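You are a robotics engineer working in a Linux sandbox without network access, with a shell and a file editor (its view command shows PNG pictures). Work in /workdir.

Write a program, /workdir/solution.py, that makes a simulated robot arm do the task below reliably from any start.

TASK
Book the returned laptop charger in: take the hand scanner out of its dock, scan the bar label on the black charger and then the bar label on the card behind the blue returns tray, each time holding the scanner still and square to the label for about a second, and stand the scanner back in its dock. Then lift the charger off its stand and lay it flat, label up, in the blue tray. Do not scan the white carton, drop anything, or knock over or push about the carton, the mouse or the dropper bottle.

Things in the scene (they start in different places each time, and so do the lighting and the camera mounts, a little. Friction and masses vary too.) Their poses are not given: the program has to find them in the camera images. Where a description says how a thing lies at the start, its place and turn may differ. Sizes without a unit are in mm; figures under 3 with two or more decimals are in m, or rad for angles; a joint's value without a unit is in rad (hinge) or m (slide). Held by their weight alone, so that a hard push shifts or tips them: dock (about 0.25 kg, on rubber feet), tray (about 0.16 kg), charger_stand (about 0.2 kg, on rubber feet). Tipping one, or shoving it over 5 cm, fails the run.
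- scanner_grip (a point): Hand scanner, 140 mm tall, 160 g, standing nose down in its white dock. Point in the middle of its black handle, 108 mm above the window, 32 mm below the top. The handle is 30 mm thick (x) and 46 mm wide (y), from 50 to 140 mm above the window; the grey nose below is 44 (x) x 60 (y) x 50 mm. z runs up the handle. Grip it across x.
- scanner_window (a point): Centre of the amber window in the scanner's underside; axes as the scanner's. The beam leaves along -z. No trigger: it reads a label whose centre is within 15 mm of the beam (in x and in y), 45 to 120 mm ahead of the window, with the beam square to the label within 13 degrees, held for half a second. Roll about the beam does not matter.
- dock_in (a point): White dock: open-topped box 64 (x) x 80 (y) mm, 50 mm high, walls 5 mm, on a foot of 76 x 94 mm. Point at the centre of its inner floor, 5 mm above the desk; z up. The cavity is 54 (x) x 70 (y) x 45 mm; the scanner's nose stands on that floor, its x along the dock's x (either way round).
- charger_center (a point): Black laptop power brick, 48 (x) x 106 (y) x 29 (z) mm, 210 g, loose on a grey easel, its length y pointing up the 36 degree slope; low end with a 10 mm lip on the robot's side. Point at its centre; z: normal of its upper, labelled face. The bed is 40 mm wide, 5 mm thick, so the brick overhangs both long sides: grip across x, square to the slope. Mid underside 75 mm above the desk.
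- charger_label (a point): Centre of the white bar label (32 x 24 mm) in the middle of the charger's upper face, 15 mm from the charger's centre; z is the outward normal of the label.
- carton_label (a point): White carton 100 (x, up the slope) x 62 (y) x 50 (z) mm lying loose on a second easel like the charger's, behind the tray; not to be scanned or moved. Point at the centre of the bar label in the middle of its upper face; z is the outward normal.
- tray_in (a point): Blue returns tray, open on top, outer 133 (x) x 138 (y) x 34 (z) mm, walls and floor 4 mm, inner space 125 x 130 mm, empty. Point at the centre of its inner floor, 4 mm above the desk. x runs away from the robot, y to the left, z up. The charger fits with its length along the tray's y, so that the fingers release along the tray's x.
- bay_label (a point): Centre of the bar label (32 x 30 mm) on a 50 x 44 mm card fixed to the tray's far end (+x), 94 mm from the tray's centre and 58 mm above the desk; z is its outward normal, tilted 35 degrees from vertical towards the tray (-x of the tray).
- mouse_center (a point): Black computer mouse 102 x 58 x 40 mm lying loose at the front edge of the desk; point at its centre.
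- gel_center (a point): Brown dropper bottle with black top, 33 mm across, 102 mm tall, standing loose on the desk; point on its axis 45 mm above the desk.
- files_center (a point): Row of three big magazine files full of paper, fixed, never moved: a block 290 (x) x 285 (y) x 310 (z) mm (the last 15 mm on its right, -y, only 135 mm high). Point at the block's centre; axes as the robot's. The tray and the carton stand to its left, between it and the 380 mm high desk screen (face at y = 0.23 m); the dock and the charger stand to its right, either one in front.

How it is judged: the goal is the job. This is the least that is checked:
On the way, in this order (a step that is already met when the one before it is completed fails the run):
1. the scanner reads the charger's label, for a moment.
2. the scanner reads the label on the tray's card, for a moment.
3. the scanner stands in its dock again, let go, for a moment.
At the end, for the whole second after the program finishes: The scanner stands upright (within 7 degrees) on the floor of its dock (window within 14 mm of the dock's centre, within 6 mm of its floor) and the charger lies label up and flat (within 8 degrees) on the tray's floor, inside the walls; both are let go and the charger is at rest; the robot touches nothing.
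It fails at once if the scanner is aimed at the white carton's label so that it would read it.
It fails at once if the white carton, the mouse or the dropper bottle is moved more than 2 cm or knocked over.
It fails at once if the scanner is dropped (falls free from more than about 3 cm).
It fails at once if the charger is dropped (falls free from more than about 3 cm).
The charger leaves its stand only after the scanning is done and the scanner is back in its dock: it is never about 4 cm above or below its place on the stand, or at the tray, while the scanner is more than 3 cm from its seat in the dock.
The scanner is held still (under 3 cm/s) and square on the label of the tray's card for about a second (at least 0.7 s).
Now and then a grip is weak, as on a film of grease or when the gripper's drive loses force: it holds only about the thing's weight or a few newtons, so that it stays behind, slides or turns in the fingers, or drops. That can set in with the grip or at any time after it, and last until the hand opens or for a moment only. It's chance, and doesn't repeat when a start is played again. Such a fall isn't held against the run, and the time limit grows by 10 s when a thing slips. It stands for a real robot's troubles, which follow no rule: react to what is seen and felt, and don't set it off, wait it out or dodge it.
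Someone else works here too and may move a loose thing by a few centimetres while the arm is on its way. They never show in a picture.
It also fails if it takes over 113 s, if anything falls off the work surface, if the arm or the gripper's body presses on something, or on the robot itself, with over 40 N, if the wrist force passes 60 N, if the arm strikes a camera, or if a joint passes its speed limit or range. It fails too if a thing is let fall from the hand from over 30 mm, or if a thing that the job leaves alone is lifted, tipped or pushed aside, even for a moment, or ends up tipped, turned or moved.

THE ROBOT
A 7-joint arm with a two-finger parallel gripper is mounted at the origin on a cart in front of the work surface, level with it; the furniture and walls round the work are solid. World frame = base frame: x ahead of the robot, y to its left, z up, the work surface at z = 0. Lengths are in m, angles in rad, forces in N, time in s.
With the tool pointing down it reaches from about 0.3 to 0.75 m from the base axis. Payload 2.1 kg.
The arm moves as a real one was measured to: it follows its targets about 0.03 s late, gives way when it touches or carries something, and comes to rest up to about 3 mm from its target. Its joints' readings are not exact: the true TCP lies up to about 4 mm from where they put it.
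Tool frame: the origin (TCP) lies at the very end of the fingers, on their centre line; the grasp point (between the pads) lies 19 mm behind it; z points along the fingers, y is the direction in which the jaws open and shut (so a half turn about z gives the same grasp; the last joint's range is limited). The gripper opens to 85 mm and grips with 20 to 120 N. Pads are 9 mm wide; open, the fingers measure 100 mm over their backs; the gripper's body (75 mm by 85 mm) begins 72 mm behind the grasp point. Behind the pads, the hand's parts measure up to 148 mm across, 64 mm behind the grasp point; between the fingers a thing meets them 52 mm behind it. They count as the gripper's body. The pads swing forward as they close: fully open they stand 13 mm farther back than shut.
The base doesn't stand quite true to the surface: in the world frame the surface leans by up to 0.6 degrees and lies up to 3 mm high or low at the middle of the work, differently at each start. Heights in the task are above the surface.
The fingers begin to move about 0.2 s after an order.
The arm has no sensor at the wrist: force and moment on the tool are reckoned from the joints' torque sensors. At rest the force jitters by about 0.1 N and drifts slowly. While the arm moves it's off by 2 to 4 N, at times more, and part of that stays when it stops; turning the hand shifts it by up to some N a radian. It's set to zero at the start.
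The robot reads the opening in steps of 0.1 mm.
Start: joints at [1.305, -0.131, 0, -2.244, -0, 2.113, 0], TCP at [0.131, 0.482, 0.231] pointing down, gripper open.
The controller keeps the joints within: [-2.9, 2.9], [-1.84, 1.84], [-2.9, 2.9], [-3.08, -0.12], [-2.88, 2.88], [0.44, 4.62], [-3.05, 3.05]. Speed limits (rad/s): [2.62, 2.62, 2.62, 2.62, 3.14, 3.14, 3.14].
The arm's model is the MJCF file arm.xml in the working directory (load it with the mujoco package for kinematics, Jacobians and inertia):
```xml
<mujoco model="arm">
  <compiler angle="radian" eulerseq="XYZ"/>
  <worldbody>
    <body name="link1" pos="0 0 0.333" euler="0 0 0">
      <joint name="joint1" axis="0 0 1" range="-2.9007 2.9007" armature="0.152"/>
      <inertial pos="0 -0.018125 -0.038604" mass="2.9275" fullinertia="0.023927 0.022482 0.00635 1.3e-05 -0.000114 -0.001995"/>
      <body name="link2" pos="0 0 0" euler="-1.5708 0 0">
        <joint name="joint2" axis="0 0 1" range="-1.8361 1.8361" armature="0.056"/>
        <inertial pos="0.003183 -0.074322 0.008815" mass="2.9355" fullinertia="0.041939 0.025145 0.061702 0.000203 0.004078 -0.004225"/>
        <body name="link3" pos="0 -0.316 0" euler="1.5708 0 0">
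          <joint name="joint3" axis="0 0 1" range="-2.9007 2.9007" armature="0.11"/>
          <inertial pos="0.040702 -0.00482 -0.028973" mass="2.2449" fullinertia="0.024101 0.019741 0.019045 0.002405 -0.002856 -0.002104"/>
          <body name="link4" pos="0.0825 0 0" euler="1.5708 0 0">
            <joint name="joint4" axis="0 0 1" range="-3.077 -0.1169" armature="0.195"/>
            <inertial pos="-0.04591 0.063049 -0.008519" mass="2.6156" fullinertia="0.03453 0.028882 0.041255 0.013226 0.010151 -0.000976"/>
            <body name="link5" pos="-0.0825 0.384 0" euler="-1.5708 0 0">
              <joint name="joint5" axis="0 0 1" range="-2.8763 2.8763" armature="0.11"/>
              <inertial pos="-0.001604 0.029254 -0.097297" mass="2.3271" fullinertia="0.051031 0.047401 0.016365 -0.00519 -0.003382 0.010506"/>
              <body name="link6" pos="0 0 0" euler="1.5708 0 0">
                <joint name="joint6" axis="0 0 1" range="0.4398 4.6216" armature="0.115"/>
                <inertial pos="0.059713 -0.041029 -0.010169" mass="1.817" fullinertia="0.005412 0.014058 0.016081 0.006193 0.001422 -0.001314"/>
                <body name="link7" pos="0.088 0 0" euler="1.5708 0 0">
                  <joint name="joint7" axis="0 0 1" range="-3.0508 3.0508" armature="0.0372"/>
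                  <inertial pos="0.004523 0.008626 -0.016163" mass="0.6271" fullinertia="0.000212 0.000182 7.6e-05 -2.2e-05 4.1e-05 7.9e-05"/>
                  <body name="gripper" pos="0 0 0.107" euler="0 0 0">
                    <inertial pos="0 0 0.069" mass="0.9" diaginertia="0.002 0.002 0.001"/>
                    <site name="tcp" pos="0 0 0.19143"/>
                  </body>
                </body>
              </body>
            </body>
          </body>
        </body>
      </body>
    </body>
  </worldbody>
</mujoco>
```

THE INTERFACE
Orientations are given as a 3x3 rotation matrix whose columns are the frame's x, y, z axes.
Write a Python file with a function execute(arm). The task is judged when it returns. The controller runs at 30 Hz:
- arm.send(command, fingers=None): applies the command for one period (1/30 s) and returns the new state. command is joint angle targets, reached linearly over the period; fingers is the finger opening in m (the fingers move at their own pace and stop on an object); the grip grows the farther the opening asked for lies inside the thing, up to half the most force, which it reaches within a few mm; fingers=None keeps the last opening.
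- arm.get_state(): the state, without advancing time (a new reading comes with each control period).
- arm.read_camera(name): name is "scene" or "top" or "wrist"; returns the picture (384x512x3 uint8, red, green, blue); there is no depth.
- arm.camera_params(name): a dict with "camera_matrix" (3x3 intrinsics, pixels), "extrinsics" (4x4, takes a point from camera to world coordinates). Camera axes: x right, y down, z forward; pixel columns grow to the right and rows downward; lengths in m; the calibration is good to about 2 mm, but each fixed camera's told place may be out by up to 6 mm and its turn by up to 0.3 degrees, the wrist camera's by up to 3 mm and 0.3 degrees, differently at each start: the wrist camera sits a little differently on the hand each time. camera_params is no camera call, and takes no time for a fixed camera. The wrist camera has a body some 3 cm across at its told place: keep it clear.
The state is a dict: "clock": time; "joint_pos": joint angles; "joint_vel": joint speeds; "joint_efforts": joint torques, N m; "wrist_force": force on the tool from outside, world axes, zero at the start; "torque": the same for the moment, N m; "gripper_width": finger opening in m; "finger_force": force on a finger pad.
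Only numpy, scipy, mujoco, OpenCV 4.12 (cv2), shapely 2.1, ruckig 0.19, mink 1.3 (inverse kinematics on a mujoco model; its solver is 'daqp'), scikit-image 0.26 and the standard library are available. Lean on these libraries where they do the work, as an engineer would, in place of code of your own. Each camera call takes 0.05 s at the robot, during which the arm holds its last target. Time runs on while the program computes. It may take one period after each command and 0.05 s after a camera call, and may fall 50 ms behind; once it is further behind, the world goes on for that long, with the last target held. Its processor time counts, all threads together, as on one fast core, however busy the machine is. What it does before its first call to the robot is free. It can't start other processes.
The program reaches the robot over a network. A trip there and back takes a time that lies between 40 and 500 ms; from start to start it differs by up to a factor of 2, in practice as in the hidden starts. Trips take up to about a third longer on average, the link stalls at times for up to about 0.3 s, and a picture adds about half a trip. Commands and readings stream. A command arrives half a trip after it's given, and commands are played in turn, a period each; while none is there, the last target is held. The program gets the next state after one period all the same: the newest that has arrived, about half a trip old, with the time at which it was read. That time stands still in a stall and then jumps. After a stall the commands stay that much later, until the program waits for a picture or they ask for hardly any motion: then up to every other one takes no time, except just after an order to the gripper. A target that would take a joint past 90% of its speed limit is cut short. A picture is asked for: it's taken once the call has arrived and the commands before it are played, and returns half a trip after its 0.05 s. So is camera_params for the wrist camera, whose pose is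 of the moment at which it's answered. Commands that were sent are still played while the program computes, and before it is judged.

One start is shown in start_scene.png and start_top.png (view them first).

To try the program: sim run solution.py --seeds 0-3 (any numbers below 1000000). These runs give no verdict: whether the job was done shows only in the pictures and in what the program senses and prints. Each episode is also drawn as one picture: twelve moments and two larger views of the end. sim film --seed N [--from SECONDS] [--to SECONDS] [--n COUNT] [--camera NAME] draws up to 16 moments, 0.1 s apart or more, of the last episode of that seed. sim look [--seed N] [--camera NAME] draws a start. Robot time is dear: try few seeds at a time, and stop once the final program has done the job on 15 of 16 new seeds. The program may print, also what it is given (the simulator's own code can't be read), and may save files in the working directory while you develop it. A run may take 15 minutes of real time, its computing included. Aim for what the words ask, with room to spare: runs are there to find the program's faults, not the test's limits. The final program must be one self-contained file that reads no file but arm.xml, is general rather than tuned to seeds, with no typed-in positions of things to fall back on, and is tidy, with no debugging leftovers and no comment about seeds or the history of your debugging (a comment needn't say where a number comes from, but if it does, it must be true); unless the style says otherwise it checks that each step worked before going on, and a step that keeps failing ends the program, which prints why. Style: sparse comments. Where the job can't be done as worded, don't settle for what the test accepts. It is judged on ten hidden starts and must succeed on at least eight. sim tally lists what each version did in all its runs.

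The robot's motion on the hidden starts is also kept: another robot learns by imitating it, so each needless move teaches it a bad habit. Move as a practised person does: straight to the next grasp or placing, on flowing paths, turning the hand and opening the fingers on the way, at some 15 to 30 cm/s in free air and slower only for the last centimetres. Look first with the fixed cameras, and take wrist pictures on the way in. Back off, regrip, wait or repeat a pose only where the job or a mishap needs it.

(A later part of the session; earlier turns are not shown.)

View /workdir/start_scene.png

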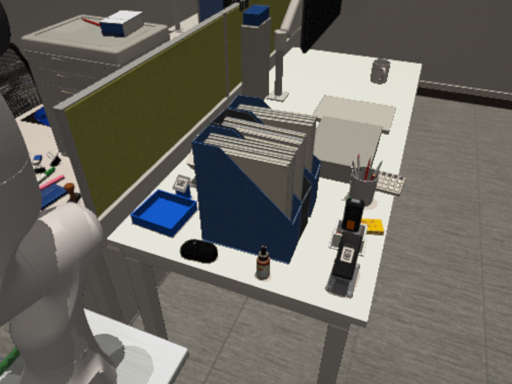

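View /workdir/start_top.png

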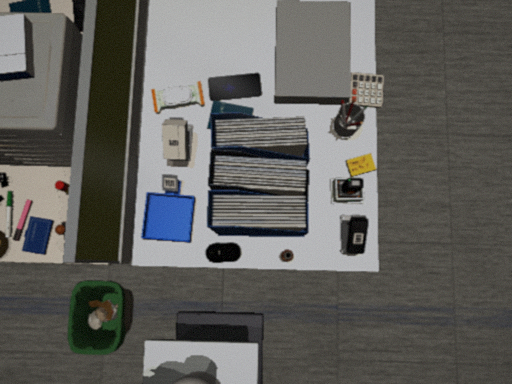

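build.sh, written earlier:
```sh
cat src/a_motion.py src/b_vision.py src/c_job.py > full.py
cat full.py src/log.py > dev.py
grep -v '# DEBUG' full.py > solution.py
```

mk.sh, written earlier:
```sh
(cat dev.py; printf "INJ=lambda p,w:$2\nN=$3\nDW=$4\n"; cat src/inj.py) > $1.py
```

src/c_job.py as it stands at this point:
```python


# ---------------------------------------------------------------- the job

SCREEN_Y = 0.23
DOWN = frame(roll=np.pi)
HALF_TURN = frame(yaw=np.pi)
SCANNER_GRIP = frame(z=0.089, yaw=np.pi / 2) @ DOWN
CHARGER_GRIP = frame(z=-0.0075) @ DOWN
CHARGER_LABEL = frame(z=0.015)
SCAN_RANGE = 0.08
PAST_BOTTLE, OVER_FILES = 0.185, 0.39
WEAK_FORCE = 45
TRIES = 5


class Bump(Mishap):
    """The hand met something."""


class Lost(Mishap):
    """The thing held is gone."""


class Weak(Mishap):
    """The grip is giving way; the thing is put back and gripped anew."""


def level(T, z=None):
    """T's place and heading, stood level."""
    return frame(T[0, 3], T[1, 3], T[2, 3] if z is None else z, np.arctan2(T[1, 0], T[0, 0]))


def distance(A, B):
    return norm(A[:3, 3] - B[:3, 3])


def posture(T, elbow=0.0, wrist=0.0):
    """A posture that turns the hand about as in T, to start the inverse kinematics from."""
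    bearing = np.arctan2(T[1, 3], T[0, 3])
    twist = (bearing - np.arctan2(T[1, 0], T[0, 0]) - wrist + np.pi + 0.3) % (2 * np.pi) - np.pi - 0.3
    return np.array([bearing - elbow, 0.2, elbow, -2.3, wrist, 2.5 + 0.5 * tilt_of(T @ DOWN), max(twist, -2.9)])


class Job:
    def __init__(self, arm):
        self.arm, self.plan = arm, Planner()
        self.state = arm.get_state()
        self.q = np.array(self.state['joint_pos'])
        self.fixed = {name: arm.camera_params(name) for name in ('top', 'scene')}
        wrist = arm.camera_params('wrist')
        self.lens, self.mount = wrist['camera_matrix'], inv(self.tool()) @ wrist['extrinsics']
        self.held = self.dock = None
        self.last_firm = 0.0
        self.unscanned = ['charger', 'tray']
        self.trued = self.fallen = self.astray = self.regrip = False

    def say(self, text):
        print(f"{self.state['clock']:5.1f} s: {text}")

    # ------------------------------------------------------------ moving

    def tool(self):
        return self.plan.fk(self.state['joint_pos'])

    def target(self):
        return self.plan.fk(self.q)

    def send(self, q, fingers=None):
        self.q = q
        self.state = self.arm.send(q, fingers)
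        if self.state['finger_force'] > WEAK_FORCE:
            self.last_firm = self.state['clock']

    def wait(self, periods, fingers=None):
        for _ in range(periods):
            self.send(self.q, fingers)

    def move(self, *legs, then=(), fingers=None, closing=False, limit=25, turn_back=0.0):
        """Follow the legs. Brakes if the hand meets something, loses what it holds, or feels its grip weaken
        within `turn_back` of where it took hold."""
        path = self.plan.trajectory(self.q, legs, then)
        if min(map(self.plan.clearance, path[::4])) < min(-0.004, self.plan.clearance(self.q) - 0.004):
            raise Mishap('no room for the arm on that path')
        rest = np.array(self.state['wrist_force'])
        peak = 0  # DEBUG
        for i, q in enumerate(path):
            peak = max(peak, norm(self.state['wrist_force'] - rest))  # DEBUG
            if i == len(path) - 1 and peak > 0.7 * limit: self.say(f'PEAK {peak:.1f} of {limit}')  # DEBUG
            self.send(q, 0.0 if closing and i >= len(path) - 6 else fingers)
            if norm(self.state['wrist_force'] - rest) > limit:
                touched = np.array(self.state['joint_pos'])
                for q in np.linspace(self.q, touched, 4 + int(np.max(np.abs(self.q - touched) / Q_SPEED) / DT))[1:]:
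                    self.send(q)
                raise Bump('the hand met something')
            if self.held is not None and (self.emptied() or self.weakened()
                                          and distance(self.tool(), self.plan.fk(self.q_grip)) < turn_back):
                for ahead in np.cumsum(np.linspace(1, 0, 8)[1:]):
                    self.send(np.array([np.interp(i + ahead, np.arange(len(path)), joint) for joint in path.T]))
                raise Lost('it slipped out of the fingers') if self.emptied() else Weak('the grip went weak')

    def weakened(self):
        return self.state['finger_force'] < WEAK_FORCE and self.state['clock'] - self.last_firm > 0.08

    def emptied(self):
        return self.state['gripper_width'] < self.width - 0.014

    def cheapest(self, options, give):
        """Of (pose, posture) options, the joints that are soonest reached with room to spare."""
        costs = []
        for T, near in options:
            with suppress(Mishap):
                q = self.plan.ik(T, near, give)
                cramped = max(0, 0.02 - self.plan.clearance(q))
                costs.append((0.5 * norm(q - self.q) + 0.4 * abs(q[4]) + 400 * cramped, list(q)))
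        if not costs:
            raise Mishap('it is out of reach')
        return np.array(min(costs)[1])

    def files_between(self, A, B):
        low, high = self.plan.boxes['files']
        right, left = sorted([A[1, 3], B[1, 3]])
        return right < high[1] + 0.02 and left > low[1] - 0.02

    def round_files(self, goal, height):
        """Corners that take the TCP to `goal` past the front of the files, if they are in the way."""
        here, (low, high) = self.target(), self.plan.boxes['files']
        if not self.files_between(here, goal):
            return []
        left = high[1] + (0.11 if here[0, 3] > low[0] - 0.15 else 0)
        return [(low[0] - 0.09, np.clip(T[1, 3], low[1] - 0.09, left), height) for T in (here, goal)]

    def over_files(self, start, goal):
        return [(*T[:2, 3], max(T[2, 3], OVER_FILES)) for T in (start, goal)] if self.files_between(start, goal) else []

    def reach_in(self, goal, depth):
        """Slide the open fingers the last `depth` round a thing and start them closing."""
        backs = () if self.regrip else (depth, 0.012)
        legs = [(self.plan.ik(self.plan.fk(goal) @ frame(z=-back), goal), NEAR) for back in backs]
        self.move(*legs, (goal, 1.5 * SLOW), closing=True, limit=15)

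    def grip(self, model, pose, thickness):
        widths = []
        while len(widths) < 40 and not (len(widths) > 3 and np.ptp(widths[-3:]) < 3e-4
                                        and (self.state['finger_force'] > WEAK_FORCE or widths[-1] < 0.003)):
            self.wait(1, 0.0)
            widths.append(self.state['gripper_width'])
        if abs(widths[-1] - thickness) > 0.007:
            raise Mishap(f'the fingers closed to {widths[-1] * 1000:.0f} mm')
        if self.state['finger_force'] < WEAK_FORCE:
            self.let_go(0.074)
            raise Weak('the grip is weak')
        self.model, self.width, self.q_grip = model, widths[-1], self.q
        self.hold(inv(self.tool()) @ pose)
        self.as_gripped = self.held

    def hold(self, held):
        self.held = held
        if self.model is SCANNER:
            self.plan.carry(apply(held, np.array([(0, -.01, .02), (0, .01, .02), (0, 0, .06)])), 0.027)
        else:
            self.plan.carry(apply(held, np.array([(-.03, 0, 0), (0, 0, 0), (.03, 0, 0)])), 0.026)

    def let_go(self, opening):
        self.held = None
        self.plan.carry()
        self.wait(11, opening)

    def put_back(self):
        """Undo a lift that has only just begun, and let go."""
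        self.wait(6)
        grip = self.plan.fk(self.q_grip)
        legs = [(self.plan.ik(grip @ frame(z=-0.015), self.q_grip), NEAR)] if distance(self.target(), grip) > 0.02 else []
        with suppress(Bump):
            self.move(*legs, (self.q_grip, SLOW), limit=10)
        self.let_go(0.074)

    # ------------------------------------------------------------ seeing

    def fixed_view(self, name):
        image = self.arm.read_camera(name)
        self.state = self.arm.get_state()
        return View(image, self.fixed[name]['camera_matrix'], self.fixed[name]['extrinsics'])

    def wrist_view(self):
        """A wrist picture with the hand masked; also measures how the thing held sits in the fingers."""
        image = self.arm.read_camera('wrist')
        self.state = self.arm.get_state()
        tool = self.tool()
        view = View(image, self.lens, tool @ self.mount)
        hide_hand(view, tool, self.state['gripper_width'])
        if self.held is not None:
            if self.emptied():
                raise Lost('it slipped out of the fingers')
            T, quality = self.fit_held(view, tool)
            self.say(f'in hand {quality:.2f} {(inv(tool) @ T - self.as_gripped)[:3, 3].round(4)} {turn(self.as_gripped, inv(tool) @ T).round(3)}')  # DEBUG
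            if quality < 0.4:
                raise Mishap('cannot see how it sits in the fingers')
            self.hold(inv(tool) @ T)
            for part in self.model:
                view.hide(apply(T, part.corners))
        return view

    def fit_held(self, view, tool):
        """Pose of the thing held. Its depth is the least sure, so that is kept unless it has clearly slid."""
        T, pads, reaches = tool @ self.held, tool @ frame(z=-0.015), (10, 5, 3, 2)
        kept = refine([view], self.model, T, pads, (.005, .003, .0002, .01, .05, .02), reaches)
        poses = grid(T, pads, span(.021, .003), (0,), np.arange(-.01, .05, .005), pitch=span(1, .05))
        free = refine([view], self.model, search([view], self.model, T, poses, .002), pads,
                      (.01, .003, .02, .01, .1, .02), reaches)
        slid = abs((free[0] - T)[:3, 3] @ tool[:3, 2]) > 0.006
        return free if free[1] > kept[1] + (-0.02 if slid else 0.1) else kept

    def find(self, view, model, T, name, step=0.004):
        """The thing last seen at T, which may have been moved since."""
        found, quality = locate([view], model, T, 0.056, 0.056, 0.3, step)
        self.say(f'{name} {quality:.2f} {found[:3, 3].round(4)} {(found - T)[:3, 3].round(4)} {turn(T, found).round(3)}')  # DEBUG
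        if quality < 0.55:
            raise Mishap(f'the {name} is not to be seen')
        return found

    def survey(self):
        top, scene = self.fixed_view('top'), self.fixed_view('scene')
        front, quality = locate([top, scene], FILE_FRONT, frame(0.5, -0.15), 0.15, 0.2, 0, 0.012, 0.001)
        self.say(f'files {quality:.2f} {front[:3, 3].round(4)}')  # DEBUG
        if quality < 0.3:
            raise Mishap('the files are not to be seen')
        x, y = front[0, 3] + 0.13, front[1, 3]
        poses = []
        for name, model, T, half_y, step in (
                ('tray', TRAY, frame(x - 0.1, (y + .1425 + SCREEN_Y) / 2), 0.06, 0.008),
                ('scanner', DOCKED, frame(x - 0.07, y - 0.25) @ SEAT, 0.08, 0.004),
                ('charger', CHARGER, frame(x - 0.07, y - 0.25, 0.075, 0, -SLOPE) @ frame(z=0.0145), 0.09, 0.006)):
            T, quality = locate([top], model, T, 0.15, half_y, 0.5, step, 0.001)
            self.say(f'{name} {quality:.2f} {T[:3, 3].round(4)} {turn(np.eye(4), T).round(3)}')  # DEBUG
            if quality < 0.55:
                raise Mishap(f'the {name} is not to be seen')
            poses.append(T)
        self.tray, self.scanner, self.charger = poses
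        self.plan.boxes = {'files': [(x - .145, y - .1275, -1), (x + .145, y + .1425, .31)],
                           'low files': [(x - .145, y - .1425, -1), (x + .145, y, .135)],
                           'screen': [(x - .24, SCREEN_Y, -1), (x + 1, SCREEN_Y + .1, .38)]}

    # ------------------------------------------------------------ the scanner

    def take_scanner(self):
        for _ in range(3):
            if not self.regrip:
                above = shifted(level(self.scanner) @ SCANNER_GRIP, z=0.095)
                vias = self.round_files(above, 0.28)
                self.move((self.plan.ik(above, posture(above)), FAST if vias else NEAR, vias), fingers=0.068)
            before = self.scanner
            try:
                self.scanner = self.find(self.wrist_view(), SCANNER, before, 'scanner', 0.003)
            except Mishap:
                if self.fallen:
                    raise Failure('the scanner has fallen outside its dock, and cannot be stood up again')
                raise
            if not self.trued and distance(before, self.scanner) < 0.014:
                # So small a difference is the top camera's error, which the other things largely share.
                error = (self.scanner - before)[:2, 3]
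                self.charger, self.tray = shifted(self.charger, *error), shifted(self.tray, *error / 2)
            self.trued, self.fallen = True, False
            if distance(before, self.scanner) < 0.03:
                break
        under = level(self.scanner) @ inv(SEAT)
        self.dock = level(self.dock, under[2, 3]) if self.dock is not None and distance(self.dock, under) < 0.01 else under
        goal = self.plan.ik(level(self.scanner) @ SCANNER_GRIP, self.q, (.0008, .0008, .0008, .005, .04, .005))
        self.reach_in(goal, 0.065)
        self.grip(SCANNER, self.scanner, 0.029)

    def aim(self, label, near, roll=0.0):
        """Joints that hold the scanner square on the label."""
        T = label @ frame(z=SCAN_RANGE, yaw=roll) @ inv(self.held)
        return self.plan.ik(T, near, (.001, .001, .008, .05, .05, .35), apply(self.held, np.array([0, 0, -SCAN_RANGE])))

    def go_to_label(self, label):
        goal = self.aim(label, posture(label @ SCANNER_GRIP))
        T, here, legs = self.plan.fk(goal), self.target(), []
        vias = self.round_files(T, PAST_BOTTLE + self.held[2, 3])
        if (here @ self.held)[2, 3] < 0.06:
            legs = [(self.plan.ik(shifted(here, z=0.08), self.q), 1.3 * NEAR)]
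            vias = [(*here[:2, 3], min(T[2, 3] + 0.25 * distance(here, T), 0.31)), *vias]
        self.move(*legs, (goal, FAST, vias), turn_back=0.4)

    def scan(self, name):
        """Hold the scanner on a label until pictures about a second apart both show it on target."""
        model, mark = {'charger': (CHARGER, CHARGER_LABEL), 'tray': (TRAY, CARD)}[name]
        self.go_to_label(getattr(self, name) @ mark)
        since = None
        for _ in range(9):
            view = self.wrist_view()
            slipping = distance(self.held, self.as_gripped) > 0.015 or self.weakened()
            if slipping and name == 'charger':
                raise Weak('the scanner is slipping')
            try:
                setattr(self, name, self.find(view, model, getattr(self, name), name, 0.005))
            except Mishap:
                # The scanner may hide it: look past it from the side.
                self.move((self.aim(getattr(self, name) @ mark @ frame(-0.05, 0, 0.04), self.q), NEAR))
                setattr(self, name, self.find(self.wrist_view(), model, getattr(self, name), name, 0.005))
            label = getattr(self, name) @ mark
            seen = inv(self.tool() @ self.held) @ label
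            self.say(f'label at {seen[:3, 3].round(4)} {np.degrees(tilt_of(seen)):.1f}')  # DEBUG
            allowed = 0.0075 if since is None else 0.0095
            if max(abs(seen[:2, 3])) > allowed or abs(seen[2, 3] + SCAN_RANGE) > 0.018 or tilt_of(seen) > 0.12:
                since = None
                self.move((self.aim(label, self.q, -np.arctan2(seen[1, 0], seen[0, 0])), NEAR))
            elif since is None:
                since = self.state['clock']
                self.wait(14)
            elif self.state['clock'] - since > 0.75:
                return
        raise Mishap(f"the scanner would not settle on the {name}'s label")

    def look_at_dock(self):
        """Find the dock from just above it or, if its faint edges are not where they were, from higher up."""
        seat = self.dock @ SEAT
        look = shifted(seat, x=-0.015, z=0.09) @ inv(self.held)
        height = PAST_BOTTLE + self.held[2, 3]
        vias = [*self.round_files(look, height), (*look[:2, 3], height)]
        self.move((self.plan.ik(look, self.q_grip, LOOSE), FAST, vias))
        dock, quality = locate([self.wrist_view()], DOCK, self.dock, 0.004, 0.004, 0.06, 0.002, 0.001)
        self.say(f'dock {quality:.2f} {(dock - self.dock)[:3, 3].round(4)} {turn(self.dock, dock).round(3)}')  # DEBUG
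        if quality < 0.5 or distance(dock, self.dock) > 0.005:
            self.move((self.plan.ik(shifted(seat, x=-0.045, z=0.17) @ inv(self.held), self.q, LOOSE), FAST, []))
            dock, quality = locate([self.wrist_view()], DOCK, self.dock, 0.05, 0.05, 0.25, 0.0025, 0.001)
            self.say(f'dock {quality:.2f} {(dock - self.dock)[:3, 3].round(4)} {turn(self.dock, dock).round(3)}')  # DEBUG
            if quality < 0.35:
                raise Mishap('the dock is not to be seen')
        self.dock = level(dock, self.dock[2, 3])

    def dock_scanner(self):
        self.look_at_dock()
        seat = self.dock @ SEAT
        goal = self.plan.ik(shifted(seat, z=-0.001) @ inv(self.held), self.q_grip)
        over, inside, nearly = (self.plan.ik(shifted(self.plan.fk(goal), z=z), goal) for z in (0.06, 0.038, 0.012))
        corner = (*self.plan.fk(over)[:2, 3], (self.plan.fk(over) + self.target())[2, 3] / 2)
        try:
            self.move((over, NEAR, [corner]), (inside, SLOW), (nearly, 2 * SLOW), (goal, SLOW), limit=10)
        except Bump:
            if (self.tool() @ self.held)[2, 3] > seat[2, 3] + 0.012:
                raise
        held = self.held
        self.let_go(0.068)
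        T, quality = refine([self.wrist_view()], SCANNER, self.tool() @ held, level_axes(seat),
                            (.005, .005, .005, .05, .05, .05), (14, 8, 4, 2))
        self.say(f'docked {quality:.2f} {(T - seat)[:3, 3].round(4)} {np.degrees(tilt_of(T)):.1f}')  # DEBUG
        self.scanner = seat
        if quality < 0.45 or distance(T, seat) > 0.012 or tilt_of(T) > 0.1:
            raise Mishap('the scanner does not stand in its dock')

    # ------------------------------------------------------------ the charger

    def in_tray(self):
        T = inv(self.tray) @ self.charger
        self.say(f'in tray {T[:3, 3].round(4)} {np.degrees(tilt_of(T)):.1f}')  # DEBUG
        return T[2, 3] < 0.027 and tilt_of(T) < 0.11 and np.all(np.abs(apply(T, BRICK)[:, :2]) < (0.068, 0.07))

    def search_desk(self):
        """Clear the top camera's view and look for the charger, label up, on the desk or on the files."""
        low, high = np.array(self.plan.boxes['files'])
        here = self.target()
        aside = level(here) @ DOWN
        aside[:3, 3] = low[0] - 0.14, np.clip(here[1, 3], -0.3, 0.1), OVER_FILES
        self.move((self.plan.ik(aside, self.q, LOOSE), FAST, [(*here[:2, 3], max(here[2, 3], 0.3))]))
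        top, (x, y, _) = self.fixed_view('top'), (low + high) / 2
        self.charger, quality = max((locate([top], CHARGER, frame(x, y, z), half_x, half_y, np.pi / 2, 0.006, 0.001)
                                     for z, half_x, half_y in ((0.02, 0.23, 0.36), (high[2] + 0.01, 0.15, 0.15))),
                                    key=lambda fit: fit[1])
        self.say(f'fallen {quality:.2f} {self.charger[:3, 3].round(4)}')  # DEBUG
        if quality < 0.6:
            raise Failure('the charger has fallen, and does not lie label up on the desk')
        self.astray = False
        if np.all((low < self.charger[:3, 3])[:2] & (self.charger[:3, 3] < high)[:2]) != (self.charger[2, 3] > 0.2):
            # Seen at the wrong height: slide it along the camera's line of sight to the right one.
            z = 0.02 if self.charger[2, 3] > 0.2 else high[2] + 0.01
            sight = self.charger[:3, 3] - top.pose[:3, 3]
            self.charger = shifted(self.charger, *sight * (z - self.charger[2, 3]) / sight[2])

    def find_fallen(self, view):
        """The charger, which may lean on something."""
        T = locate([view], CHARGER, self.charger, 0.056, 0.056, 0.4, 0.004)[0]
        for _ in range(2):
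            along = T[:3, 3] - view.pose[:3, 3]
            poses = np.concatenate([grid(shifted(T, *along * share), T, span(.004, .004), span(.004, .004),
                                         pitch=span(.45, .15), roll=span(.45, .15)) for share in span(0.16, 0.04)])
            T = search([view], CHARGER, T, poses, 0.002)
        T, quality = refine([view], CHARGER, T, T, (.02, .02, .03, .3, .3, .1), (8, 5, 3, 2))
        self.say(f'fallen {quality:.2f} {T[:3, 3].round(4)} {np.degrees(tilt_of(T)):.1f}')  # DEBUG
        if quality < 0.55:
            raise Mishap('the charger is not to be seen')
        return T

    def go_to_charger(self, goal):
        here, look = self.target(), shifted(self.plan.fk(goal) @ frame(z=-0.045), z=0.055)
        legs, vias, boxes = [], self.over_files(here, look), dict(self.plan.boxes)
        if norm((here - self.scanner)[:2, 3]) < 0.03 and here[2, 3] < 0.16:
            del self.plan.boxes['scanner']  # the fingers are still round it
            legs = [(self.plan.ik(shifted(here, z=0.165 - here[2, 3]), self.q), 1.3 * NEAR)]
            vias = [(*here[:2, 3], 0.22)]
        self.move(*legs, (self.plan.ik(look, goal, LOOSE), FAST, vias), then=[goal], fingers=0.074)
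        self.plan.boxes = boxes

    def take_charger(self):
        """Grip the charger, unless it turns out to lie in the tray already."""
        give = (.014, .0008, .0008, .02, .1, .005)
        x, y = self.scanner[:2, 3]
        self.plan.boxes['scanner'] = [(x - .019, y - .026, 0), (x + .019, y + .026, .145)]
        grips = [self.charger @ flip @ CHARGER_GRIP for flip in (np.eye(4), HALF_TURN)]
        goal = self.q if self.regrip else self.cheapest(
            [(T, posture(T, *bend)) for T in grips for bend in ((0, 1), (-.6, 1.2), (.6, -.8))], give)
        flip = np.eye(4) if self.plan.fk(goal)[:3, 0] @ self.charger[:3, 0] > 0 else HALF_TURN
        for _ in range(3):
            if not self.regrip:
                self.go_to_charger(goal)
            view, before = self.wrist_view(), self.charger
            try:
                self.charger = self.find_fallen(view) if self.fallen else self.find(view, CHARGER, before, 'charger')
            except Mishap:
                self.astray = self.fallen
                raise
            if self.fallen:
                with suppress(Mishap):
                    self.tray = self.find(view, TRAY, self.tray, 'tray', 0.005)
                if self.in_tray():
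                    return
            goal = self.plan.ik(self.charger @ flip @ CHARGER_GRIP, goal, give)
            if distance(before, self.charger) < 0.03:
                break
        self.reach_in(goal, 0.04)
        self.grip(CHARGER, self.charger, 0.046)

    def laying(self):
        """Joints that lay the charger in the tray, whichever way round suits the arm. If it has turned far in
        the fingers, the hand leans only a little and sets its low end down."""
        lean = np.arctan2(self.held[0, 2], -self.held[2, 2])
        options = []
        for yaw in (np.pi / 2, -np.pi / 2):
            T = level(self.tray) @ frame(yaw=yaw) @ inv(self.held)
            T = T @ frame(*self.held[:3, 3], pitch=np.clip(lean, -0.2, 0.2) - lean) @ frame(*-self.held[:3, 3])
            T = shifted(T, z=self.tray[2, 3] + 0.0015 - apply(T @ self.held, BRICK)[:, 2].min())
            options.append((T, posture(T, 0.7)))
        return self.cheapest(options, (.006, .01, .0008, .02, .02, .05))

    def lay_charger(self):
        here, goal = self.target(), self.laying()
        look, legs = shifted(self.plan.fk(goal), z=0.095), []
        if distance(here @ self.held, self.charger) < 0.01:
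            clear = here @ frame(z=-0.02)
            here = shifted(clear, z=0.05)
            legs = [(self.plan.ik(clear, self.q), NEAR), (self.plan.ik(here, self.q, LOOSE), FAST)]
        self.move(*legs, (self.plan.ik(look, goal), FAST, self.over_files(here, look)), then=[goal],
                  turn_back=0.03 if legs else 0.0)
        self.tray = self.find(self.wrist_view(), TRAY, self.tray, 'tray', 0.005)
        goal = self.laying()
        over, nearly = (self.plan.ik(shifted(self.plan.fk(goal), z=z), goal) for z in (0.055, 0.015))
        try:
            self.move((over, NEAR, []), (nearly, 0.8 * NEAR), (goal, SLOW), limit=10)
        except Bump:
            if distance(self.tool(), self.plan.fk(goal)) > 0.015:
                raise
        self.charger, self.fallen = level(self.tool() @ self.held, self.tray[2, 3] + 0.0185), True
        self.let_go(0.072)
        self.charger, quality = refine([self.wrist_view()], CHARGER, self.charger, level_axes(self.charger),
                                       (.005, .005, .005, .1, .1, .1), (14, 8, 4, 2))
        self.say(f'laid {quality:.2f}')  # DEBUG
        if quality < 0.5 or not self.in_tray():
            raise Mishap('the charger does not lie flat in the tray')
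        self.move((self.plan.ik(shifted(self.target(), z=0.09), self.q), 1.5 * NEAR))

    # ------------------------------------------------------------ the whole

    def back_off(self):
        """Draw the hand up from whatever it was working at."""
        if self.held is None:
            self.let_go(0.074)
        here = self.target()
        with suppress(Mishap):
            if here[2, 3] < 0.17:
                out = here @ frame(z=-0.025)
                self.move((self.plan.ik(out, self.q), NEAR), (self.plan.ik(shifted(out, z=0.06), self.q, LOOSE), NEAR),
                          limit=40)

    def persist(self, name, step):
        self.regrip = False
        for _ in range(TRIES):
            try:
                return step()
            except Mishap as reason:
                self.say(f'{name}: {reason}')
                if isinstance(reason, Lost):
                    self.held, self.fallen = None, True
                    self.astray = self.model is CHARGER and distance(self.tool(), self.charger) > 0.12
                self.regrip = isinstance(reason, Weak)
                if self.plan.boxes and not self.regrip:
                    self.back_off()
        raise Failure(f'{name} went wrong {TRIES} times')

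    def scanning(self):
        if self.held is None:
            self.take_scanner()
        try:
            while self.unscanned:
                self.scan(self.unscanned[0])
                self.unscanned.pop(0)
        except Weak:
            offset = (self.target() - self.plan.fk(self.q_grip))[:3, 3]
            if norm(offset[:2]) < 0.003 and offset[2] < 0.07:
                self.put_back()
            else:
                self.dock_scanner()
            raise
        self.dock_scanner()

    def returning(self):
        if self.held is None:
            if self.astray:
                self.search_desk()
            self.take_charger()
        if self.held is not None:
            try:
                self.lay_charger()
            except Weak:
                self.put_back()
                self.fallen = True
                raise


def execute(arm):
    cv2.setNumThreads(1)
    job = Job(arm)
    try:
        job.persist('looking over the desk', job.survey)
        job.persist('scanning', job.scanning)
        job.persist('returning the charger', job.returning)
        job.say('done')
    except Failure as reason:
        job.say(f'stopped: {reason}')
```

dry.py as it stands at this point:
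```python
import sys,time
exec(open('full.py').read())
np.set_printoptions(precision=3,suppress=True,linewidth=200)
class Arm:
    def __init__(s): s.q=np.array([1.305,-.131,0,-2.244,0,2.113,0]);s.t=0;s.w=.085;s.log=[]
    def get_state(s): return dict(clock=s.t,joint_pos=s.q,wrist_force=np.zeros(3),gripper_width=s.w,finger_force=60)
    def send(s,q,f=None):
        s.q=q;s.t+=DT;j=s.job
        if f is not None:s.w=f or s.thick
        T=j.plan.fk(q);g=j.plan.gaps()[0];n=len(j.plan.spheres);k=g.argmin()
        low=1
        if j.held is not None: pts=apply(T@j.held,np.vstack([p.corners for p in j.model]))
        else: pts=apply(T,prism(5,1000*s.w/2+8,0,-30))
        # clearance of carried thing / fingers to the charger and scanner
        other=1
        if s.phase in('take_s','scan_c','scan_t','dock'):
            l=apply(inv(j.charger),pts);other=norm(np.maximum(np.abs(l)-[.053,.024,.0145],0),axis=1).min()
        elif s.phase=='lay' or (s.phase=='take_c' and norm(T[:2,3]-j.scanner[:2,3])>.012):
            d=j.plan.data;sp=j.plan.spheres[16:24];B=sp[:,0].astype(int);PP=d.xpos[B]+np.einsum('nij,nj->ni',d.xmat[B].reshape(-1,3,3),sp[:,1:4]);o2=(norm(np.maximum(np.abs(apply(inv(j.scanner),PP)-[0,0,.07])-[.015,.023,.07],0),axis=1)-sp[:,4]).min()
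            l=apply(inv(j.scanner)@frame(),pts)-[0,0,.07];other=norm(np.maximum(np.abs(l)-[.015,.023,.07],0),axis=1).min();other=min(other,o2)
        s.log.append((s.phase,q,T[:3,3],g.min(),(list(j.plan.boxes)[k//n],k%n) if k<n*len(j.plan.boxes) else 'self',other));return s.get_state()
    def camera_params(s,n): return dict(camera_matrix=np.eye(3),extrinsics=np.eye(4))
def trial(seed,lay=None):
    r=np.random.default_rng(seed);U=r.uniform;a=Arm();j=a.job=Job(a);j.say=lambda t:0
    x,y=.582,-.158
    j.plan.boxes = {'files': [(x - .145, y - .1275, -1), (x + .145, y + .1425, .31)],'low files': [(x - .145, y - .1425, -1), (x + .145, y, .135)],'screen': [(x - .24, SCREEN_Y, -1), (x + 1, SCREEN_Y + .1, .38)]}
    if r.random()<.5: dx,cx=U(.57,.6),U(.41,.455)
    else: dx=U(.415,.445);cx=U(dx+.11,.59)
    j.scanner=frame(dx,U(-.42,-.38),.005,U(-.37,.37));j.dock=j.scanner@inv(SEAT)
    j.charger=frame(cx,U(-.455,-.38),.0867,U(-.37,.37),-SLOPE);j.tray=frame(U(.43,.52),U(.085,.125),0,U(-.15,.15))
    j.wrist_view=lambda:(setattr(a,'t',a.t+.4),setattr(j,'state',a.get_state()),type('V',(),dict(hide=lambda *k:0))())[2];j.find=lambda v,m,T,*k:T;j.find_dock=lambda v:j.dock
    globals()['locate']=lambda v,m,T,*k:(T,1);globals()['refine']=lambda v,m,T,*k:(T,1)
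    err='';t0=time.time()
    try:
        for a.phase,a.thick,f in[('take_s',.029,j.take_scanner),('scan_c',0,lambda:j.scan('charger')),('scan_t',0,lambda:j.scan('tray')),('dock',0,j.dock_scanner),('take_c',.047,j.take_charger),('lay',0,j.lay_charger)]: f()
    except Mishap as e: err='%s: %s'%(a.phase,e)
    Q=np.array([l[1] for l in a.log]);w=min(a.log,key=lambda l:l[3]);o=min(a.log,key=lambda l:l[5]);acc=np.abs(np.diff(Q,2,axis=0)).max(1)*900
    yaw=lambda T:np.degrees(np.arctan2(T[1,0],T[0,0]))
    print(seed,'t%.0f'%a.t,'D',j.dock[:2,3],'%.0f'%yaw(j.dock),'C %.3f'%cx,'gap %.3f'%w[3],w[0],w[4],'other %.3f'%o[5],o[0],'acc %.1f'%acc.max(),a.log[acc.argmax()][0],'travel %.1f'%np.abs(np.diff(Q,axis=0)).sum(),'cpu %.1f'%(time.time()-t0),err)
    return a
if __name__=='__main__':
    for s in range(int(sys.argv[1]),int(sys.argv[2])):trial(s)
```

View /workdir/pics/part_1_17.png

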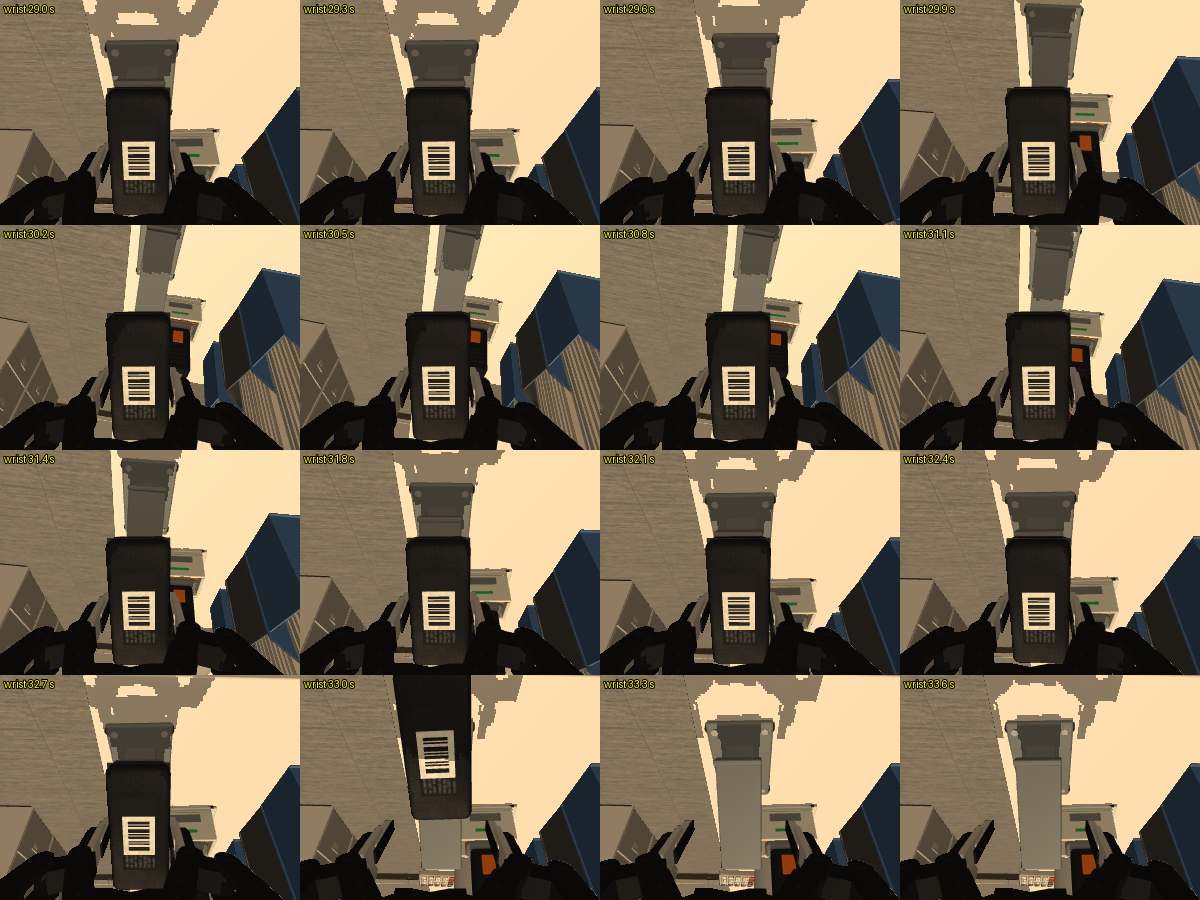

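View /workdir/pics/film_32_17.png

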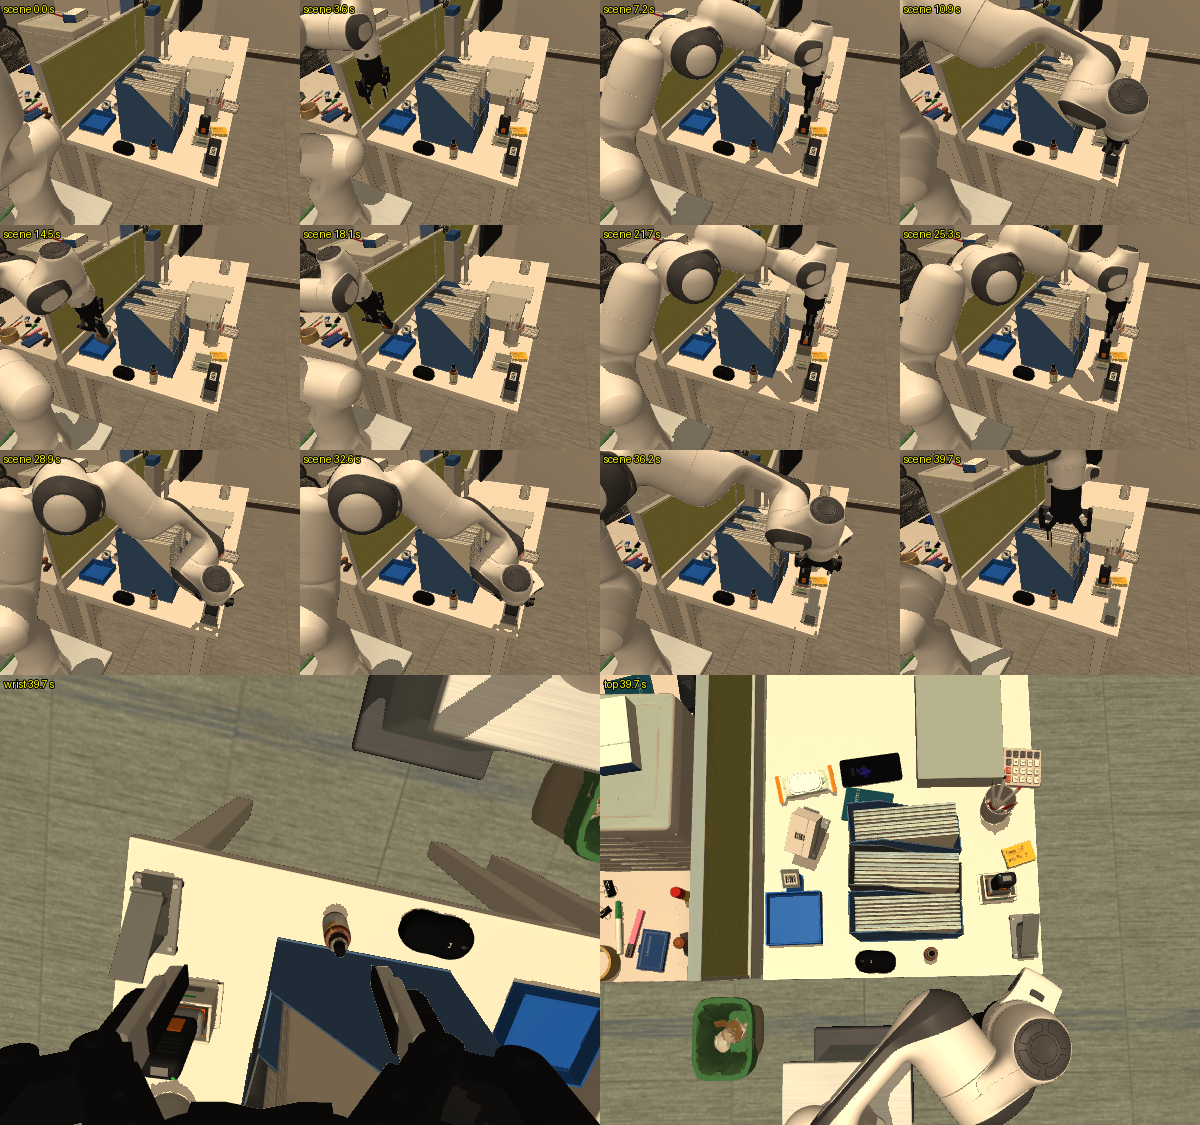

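```bash
cd /workdir; python - <<'E'
s=open('src/c_job.py').read()
def R(a,b):
    global s
    assert s.count(a)==1,a
    s=s.replace(a,b)
a=s.index("    def put_back");b=s.index("    # ------------------------------------------------------------ seeing")
s=s[:a]+s[b:]
R('''    def emptied(self):''','''    def slipping(self):
        return self.weakened() or distance(self.held, self.as_gripped) > 0.015

    def emptied(self):''')
R('''            slipping = distance(self.held, self.as_gripped) > 0.015 or self.weakened()
            if slipping and name == 'charger':''','''            if name == 'charger' and self.slipping():''')
R('''        if (here @ self.held)[2, 3] < 0.06:
            legs = [(self.plan.ik(shifted(here, z=0.08), self.q), 1.3 * NEAR)]
            vias =''','''        height = (here @ self.held)[2, 3]
        if height < 0.07:
            legs = [(self.plan.ik(shifted(here, z=0.085 - height), self.q), 1.3 * NEAR)]
        if height < 0.14:
            vias =''')
a=s.index("    def dock_scanner");b=s.index("        except Bump:\n            if (self.tool() @ self.held)[2, 3] > seat")
s=s[:a]+'''    def dock_scanner(self):
        seat = self.dock @ SEAT
        goal = self.plan.ik(shifted(seat, z=-0.001) @ inv(self.held), self.q_grip)
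        T, height = self.plan.fk(goal), (self.target() @ self.held - seat)[2, 3]
        legs = [(self.plan.ik(shifted(T, z=z), goal), speed)
                for z, speed in ((0.06, NEAR), (0.038, SLOW), (0.012, 2 * SLOW)) if z < height]
        if height > 0.07:
            legs[0] += ([shifted(T, z=(height + 0.06) / 2)[:3, 3]],)
        try:
            self.move(*legs, (goal, SLOW), limit=10)
'''+s[b:]
a=s.index("    def scanning(self)");b=s.index("def execute")
s=s[:a]+'''    def scanning(self):
        if self.held is None:
            self.take_scanner()
        while self.unscanned:
            try:
                self.scan(self.unscanned[0])
                self.unscanned.pop(0)
            except Weak:
                self.wrist_view()
                if self.slipping():
                    if norm((self.tool() @ self.held - self.dock)[:2, 3]) > 0.03:
                        self.look_at_dock()
                    self.dock_scanner()
                    raise
        self.look_at_dock()
        self.dock_scanner()

    def returning(self):
        if self.held is None:
            if self.astray:
                self.search_desk()
            self.take_charger()
        while self.held is not None:
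            try:
                self.lay_charger()
            except Weak:
                self.wrist_view()
                if self.slipping() and norm(turn(self.held, self.as_gripped)) < 0.2:
                    self.put_charger_back()
                    raise
                self.lay_charger(turn_back=0.0)


'''+s[b:]
R("        while self.held is not None:\n","        if self.held is not None:\n")
R("    def lay_charger(self):","    def lay_charger(self, turn_back=0.04):")
R("then=[goal],\n                  turn_back=0.03 if legs else 0.0)","then=[goal],\n                  turn_back=turn_back if legs else 0.0)")
R('''    def laying(self):''','''    def put_charger_back(self):
        """Set it down a little up the slope: on the stand's lip it would slide off."""
        self.charger = self.charger @ frame(x=0.012 if tilt_of(self.charger) > 0.3 else 0.0)
        down, over = (self.plan.ik(self.charger @ frame(z=z) @ inv(self.held), self.q_grip) for z in (0, 0.018))
        legs = [(over, NEAR)] if distance(self.target(), self.plan.fk(down)) > 0.025 else []
        with suppress(Bump):
            self.move(*legs, (down, SLOW), limit=10)
        self.fallen = True
        self.let_go(0.074)

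    def laying(self):''')
R('''            if self.fallen:
                with suppress(Mishap):''','''            if self.fallen and distance(self.charger, self.tray) < 0.12:
                with suppress(Mishap):''')
open('src/c_job.py','w').write(s)
s=open('dry.py').read()
open('dry.py','w').write(s.replace("j.dock_scanner)","lambda:(j.look_at_dock(),j.dock_scanner()))"))
E
sh build.sh; export OMP_NUM_THREADS=1; python dry.py 0 4
sh mk.sh i1 "w>.04 and p[1]<-.3 and p[2]>.088" 75 .0022
sh mk.sh i2 "w<.035 and p[2]>.1" 75 .0008
sh mk.sh i3 "w>.04 and p[1]<-.3 and p[2]>.07" 50 .0033
sim run i1.py --seeds 17 > o1.txt;sim run i2.py --seeds 19 > o2.txt;sim run i3.py --seeds 20 > o3.txt; cat o[1-3].txt | grep -v 'label at\|tray 0.[89]\|files 0'| cut -c1-200
```

```text
0 t32 D [ 0.423 -0.419] 13 C 0.535 gap 0.018 take_c ('files', np.int64(13)) other 0.027 take_c acc 7.1 lay travel 40.8 cpu 0.6 
1 t31 D [ 0.444 -0.382] -8 C 0.559 gap 0.021 lay ('screen', np.int64(12)) other 0.036 take_c acc 9.1 lay travel 42.1 cpu 0.6 
2 t33 D [ 0.579 -0.416] 4 C 0.447 gap 0.023 lay ('screen', np.int64(12)) other 0.038 dock acc 6.4 lay travel 48.4 cpu 0.5 
3 t33 D [ 0.577 -0.397] -17 C 0.446 gap 0.026 dock ('files', np.int64(12)) other 0.036 dock acc 5.4 lay travel 51.0 cpu 0.6 
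seed 17: ran (44.41 s, 1.09 s of it while the program computed)
  peaks (forces smoothed over 0.04 s; joint_speed as a share of its limit): {'wrist_N': 8.29, 'joint_speed': 0.55}
  printed:
      1.0 s: scanner 0.87 [ 0.5723 -0.3853  0.005 ] [-0.     0.     0.068]
      1.0 s: charger 0.94 [ 0.4374 -0.4491  0.0867] [ 0.008 -0.628  0.024]
      6.4 s: scanner 0.96 [ 0.5803 -0.3907  0.0031] [ 0.008  -0.0054 -0.0019] [0.    0.001 0.028]
     11.2 s: in hand 0.92 [-0.0006  0.0004 -0.0001] [ 0.001 -0.021  0.014]
     11.2 s: charger 1.00 [ 0.4443 -0.4555  0.0846] [-0.0011 -0.001  -0.0021] [ 0.    -0.     0.019]
     12.2 s: in hand 0.91 [-0.0007  0.0005 -0.0001] [ 0.    -0.021  0.022]
     12.2 s: charger 1.00 [ 0.4448 -0.4553  0.0834] [ 0.0005  0.0001 -0.0013] [ 0.    -0.     0.002]
     16.0 s: in hand 0.89 [-0.0007  0.0005 -0.0002] [ 0.    -0.021  0.023]
     16.9 s: in hand 0.89 [-0.0006  0.0005 -0.0002] [-0.    -0.02   0.024]
     21.2 s: in hand 0.91 [-0.0006  0.0004 -0.0003] [ 0.001 -0.02   0.025]
     21.2 s: dock 0.86 [ 0.0014 -0.0015 -0.    ] [ 0.     0.    -0.025]
     24.1 s: docked 0.89 [0.0007 0.0004 0.0021] 0.5
     26.7 s: charger 1.00 [ 0.4431 -0.4554  0.0854] [-0.0017 -0.0001  0.002 ] [ 0.    -0.    -0.026]
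    inject 29.0333 [ 0.44246857 -0.45563663  0.08955916]
     30.4 s: in hand 0.71 [0.0015 0.0006 0.    ] [ 0.002 -0.009 -0.003]
     32.9 s: returning the charger: the grip went weak
     33.4 s: fallen 1.00 [ 0.444  -0.4545  0.0865] 36.8
     39.5 s: in hand 0.95 [-0.0013  0.001   0.0043] [0.001 0.002 0.001]
     42.1 s: laid 0.96
     42.1 s: in tray [-0.0012 -0.0014  0.0148] 2.2
     42.9 s: done
    log data/run_220785794.pkl
seed 17 drawn, picture: /workdir/pics/film_35_17.png
1 run
seed 19: ran (41.9 s, 1.27 s of it while the program computed)
  peaks (forces smoothed over 0.04 s; joint_speed as a share of its limit): {'wrist_N': 6.17, 'joint_speed': 0.59}
  printed:
      0.9 s: scanner 0.99 [ 0.445  -0.4293  0.005 ] [-0.    -0.    -0.005]
      0.9 s: charger 1.00 [ 0.6067 -0.3593  0.0867] [ 0.016 -0.628  0.048]
      5.8 s: scanner 0.93 [ 0.4433 -0.4384  0.0021] [-0.0016 -0.0092 -0.0029] [ 0.    -0.001 -0.004]
    inject 8.2333 [ 0.44338848 -0.4386671   0.10085761]
      9.3 s: in hand 0.85 [0.0001 0.0014 0.    ] [ 0.003 -0.012  0.009]
     11.4 s: PEAK 9.3 of 10
     12.3 s: docked 0.96 [ 0.0007  0.0003 -0.0001] 0.8
     12.3 s: scanning: the grip went weak
     12.7 s: scanner 0.96 [ 0.443  -0.4378  0.0029] [-0.0003  0.0006  0.0008] [-0.001 -0.002 -0.   ]
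     15.7 s: in hand 0.90 [-0.0007  0.0018  0.    ] [ 0.005 -0.007  0.008]
     15.7 s: charger 1.00 [ 0.6098 -0.3685  0.0856] [ 0.0048 -0.0001 -0.0011] [ 0.    -0.     0.039]
     16.5 s: in hand 0.90 [-0.0008  0.0017  0.    ] [ 0.005 -0.007  0.008]
     16.5 s: charger 1.00 [ 0.609  -0.3681  0.0843] [-0.0009  0.0004 -0.0013] [ 0.    -0.    -0.001]
     20.2 s: in hand 0.90 [-0.0008  0.0017  0.0001] [ 0.006 -0.008  0.006]
     21.0 s: in hand 0.90 [-0.0008  0.0016  0.0001] [ 0.007 -0.008  0.004]
     24.8 s: in hand 0.86 [-0.0008  0.0018  0.0001] [ 0.006 -0.008  0.005]
     24.8 s: dock 0.92 [ 0.0023 -0.0009 -0.0002] [ 0.001 -0.     0.001]
     27.6 s: docked 0.96 [ 0.001   0.0005 -0.0009] 0.9
     30.3 s: charger 1.00 [ 0.6058 -0.3732  0.0874] [-0.0032 -0.005   0.0031] [-0.    -0.    -0.019]
     37.1 s: in hand 1.00 [0.0012 0.0022 0.0002] [0.001 0.018 0.017]
     38.9 s: PEAK 7.3 of 10
     39.6 s: laid 0.97
     39.6 s: in tray [-0.0015 -0.0043  0.016 ] 1.0
     40.3 s: done
    log data/run_220831939.pkl
seed 19 drawn, picture: /workdir/pics/film_36_19.png
1 run
seed 20: ran (40.13 s, 1.57 s of it while the program computed)
  peaks (forces smoothed over 0.04 s; joint_speed as a share of its limit): {'wrist_N': 8.14, 'joint_speed': 0.57}; upsets: ['tray was moved 26 mm at 12.9 s']
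  printed:
      0.7 s: scanner 0.87 [ 0.4098 -0.4155  0.005 ] [-0.    -0.     0.112]
      0.7 s: charger 0.93 [ 0.5432 -0.3913  0.0867] [-0.085 -0.624 -0.26 ]
      5.5 s: scanner 0.99 [ 0.4117 -0.4089  0.0066] [0.0019 0.0066 0.0016] [-0.001 -0.002 -0.055]
      9.5 s: in hand 0.98 [-0.0016  0.0009 -0.    ] [-0.002 -0.019  0.001]
      9.5 s: charger 0.97 [ 0.5488 -0.3841  0.0881] [0.0037 0.0006 0.0013] [ 0.    -0.     0.017]
     10.3 s: in hand 0.98 [-0.0016  0.001  -0.0001] [-0.003 -0.019  0.002]
     10.3 s: charger 0.97 [ 0.5483 -0.3845  0.0884] [-0.0005 -0.0004  0.0003] [ 0.    -0.    -0.001]
     13.7 s: in hand 0.96 [-0.0017  0.001  -0.0001] [-0.003 -0.019  0.004]
     14.6 s: in hand 0.96 [-0.0017  0.001  -0.0001] [-0.003 -0.019  0.004]
     15.5 s: in hand 0.96 [-0.0017  0.001  -0.0001] [-0.004 -0.019  0.004]
     19.1 s: in hand 0.96 [-0.0016  0.0011 -0.0001] [-0.003 -0.018  0.005]
     19.1 s: dock 0.79 [ 0.0011 -0.0015 -0.0001] [-0.    -0.     0.007]
     21.9 s: docked 0.96 [0.0004 0.0008 0.0003] 1.1
     24.9 s: charger 1.00 [ 0.5474 -0.3877  0.0895] [-0.0009 -0.0032  0.0011] [ 0.   -0.   -0.01]
    inject 26.7833 [ 0.56250844 -0.39246049  0.09193581]
     27.8 s: in hand 1.00 [-0.0031  0.0003  0.0125] [ 0.002  0.029 -0.013]
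     28.8 s: returning the charger: the grip went weak
     29.1 s: fallen 1.00 [ 0.5467 -0.3881  0.0913] 37.6
     35.3 s: in hand 0.99 [0.001  0.0011 0.0002] [-0.001  0.013 -0.003]
     37.8 s: laid 0.86
     37.8 s: in tray [-0.0008  0.0001  0.0154] 4.4
     38.6 s: done
    log data/run_220875291.pkl
seed 20 drawn, picture: /workdir/pics/film_37_20.png
1 run
```

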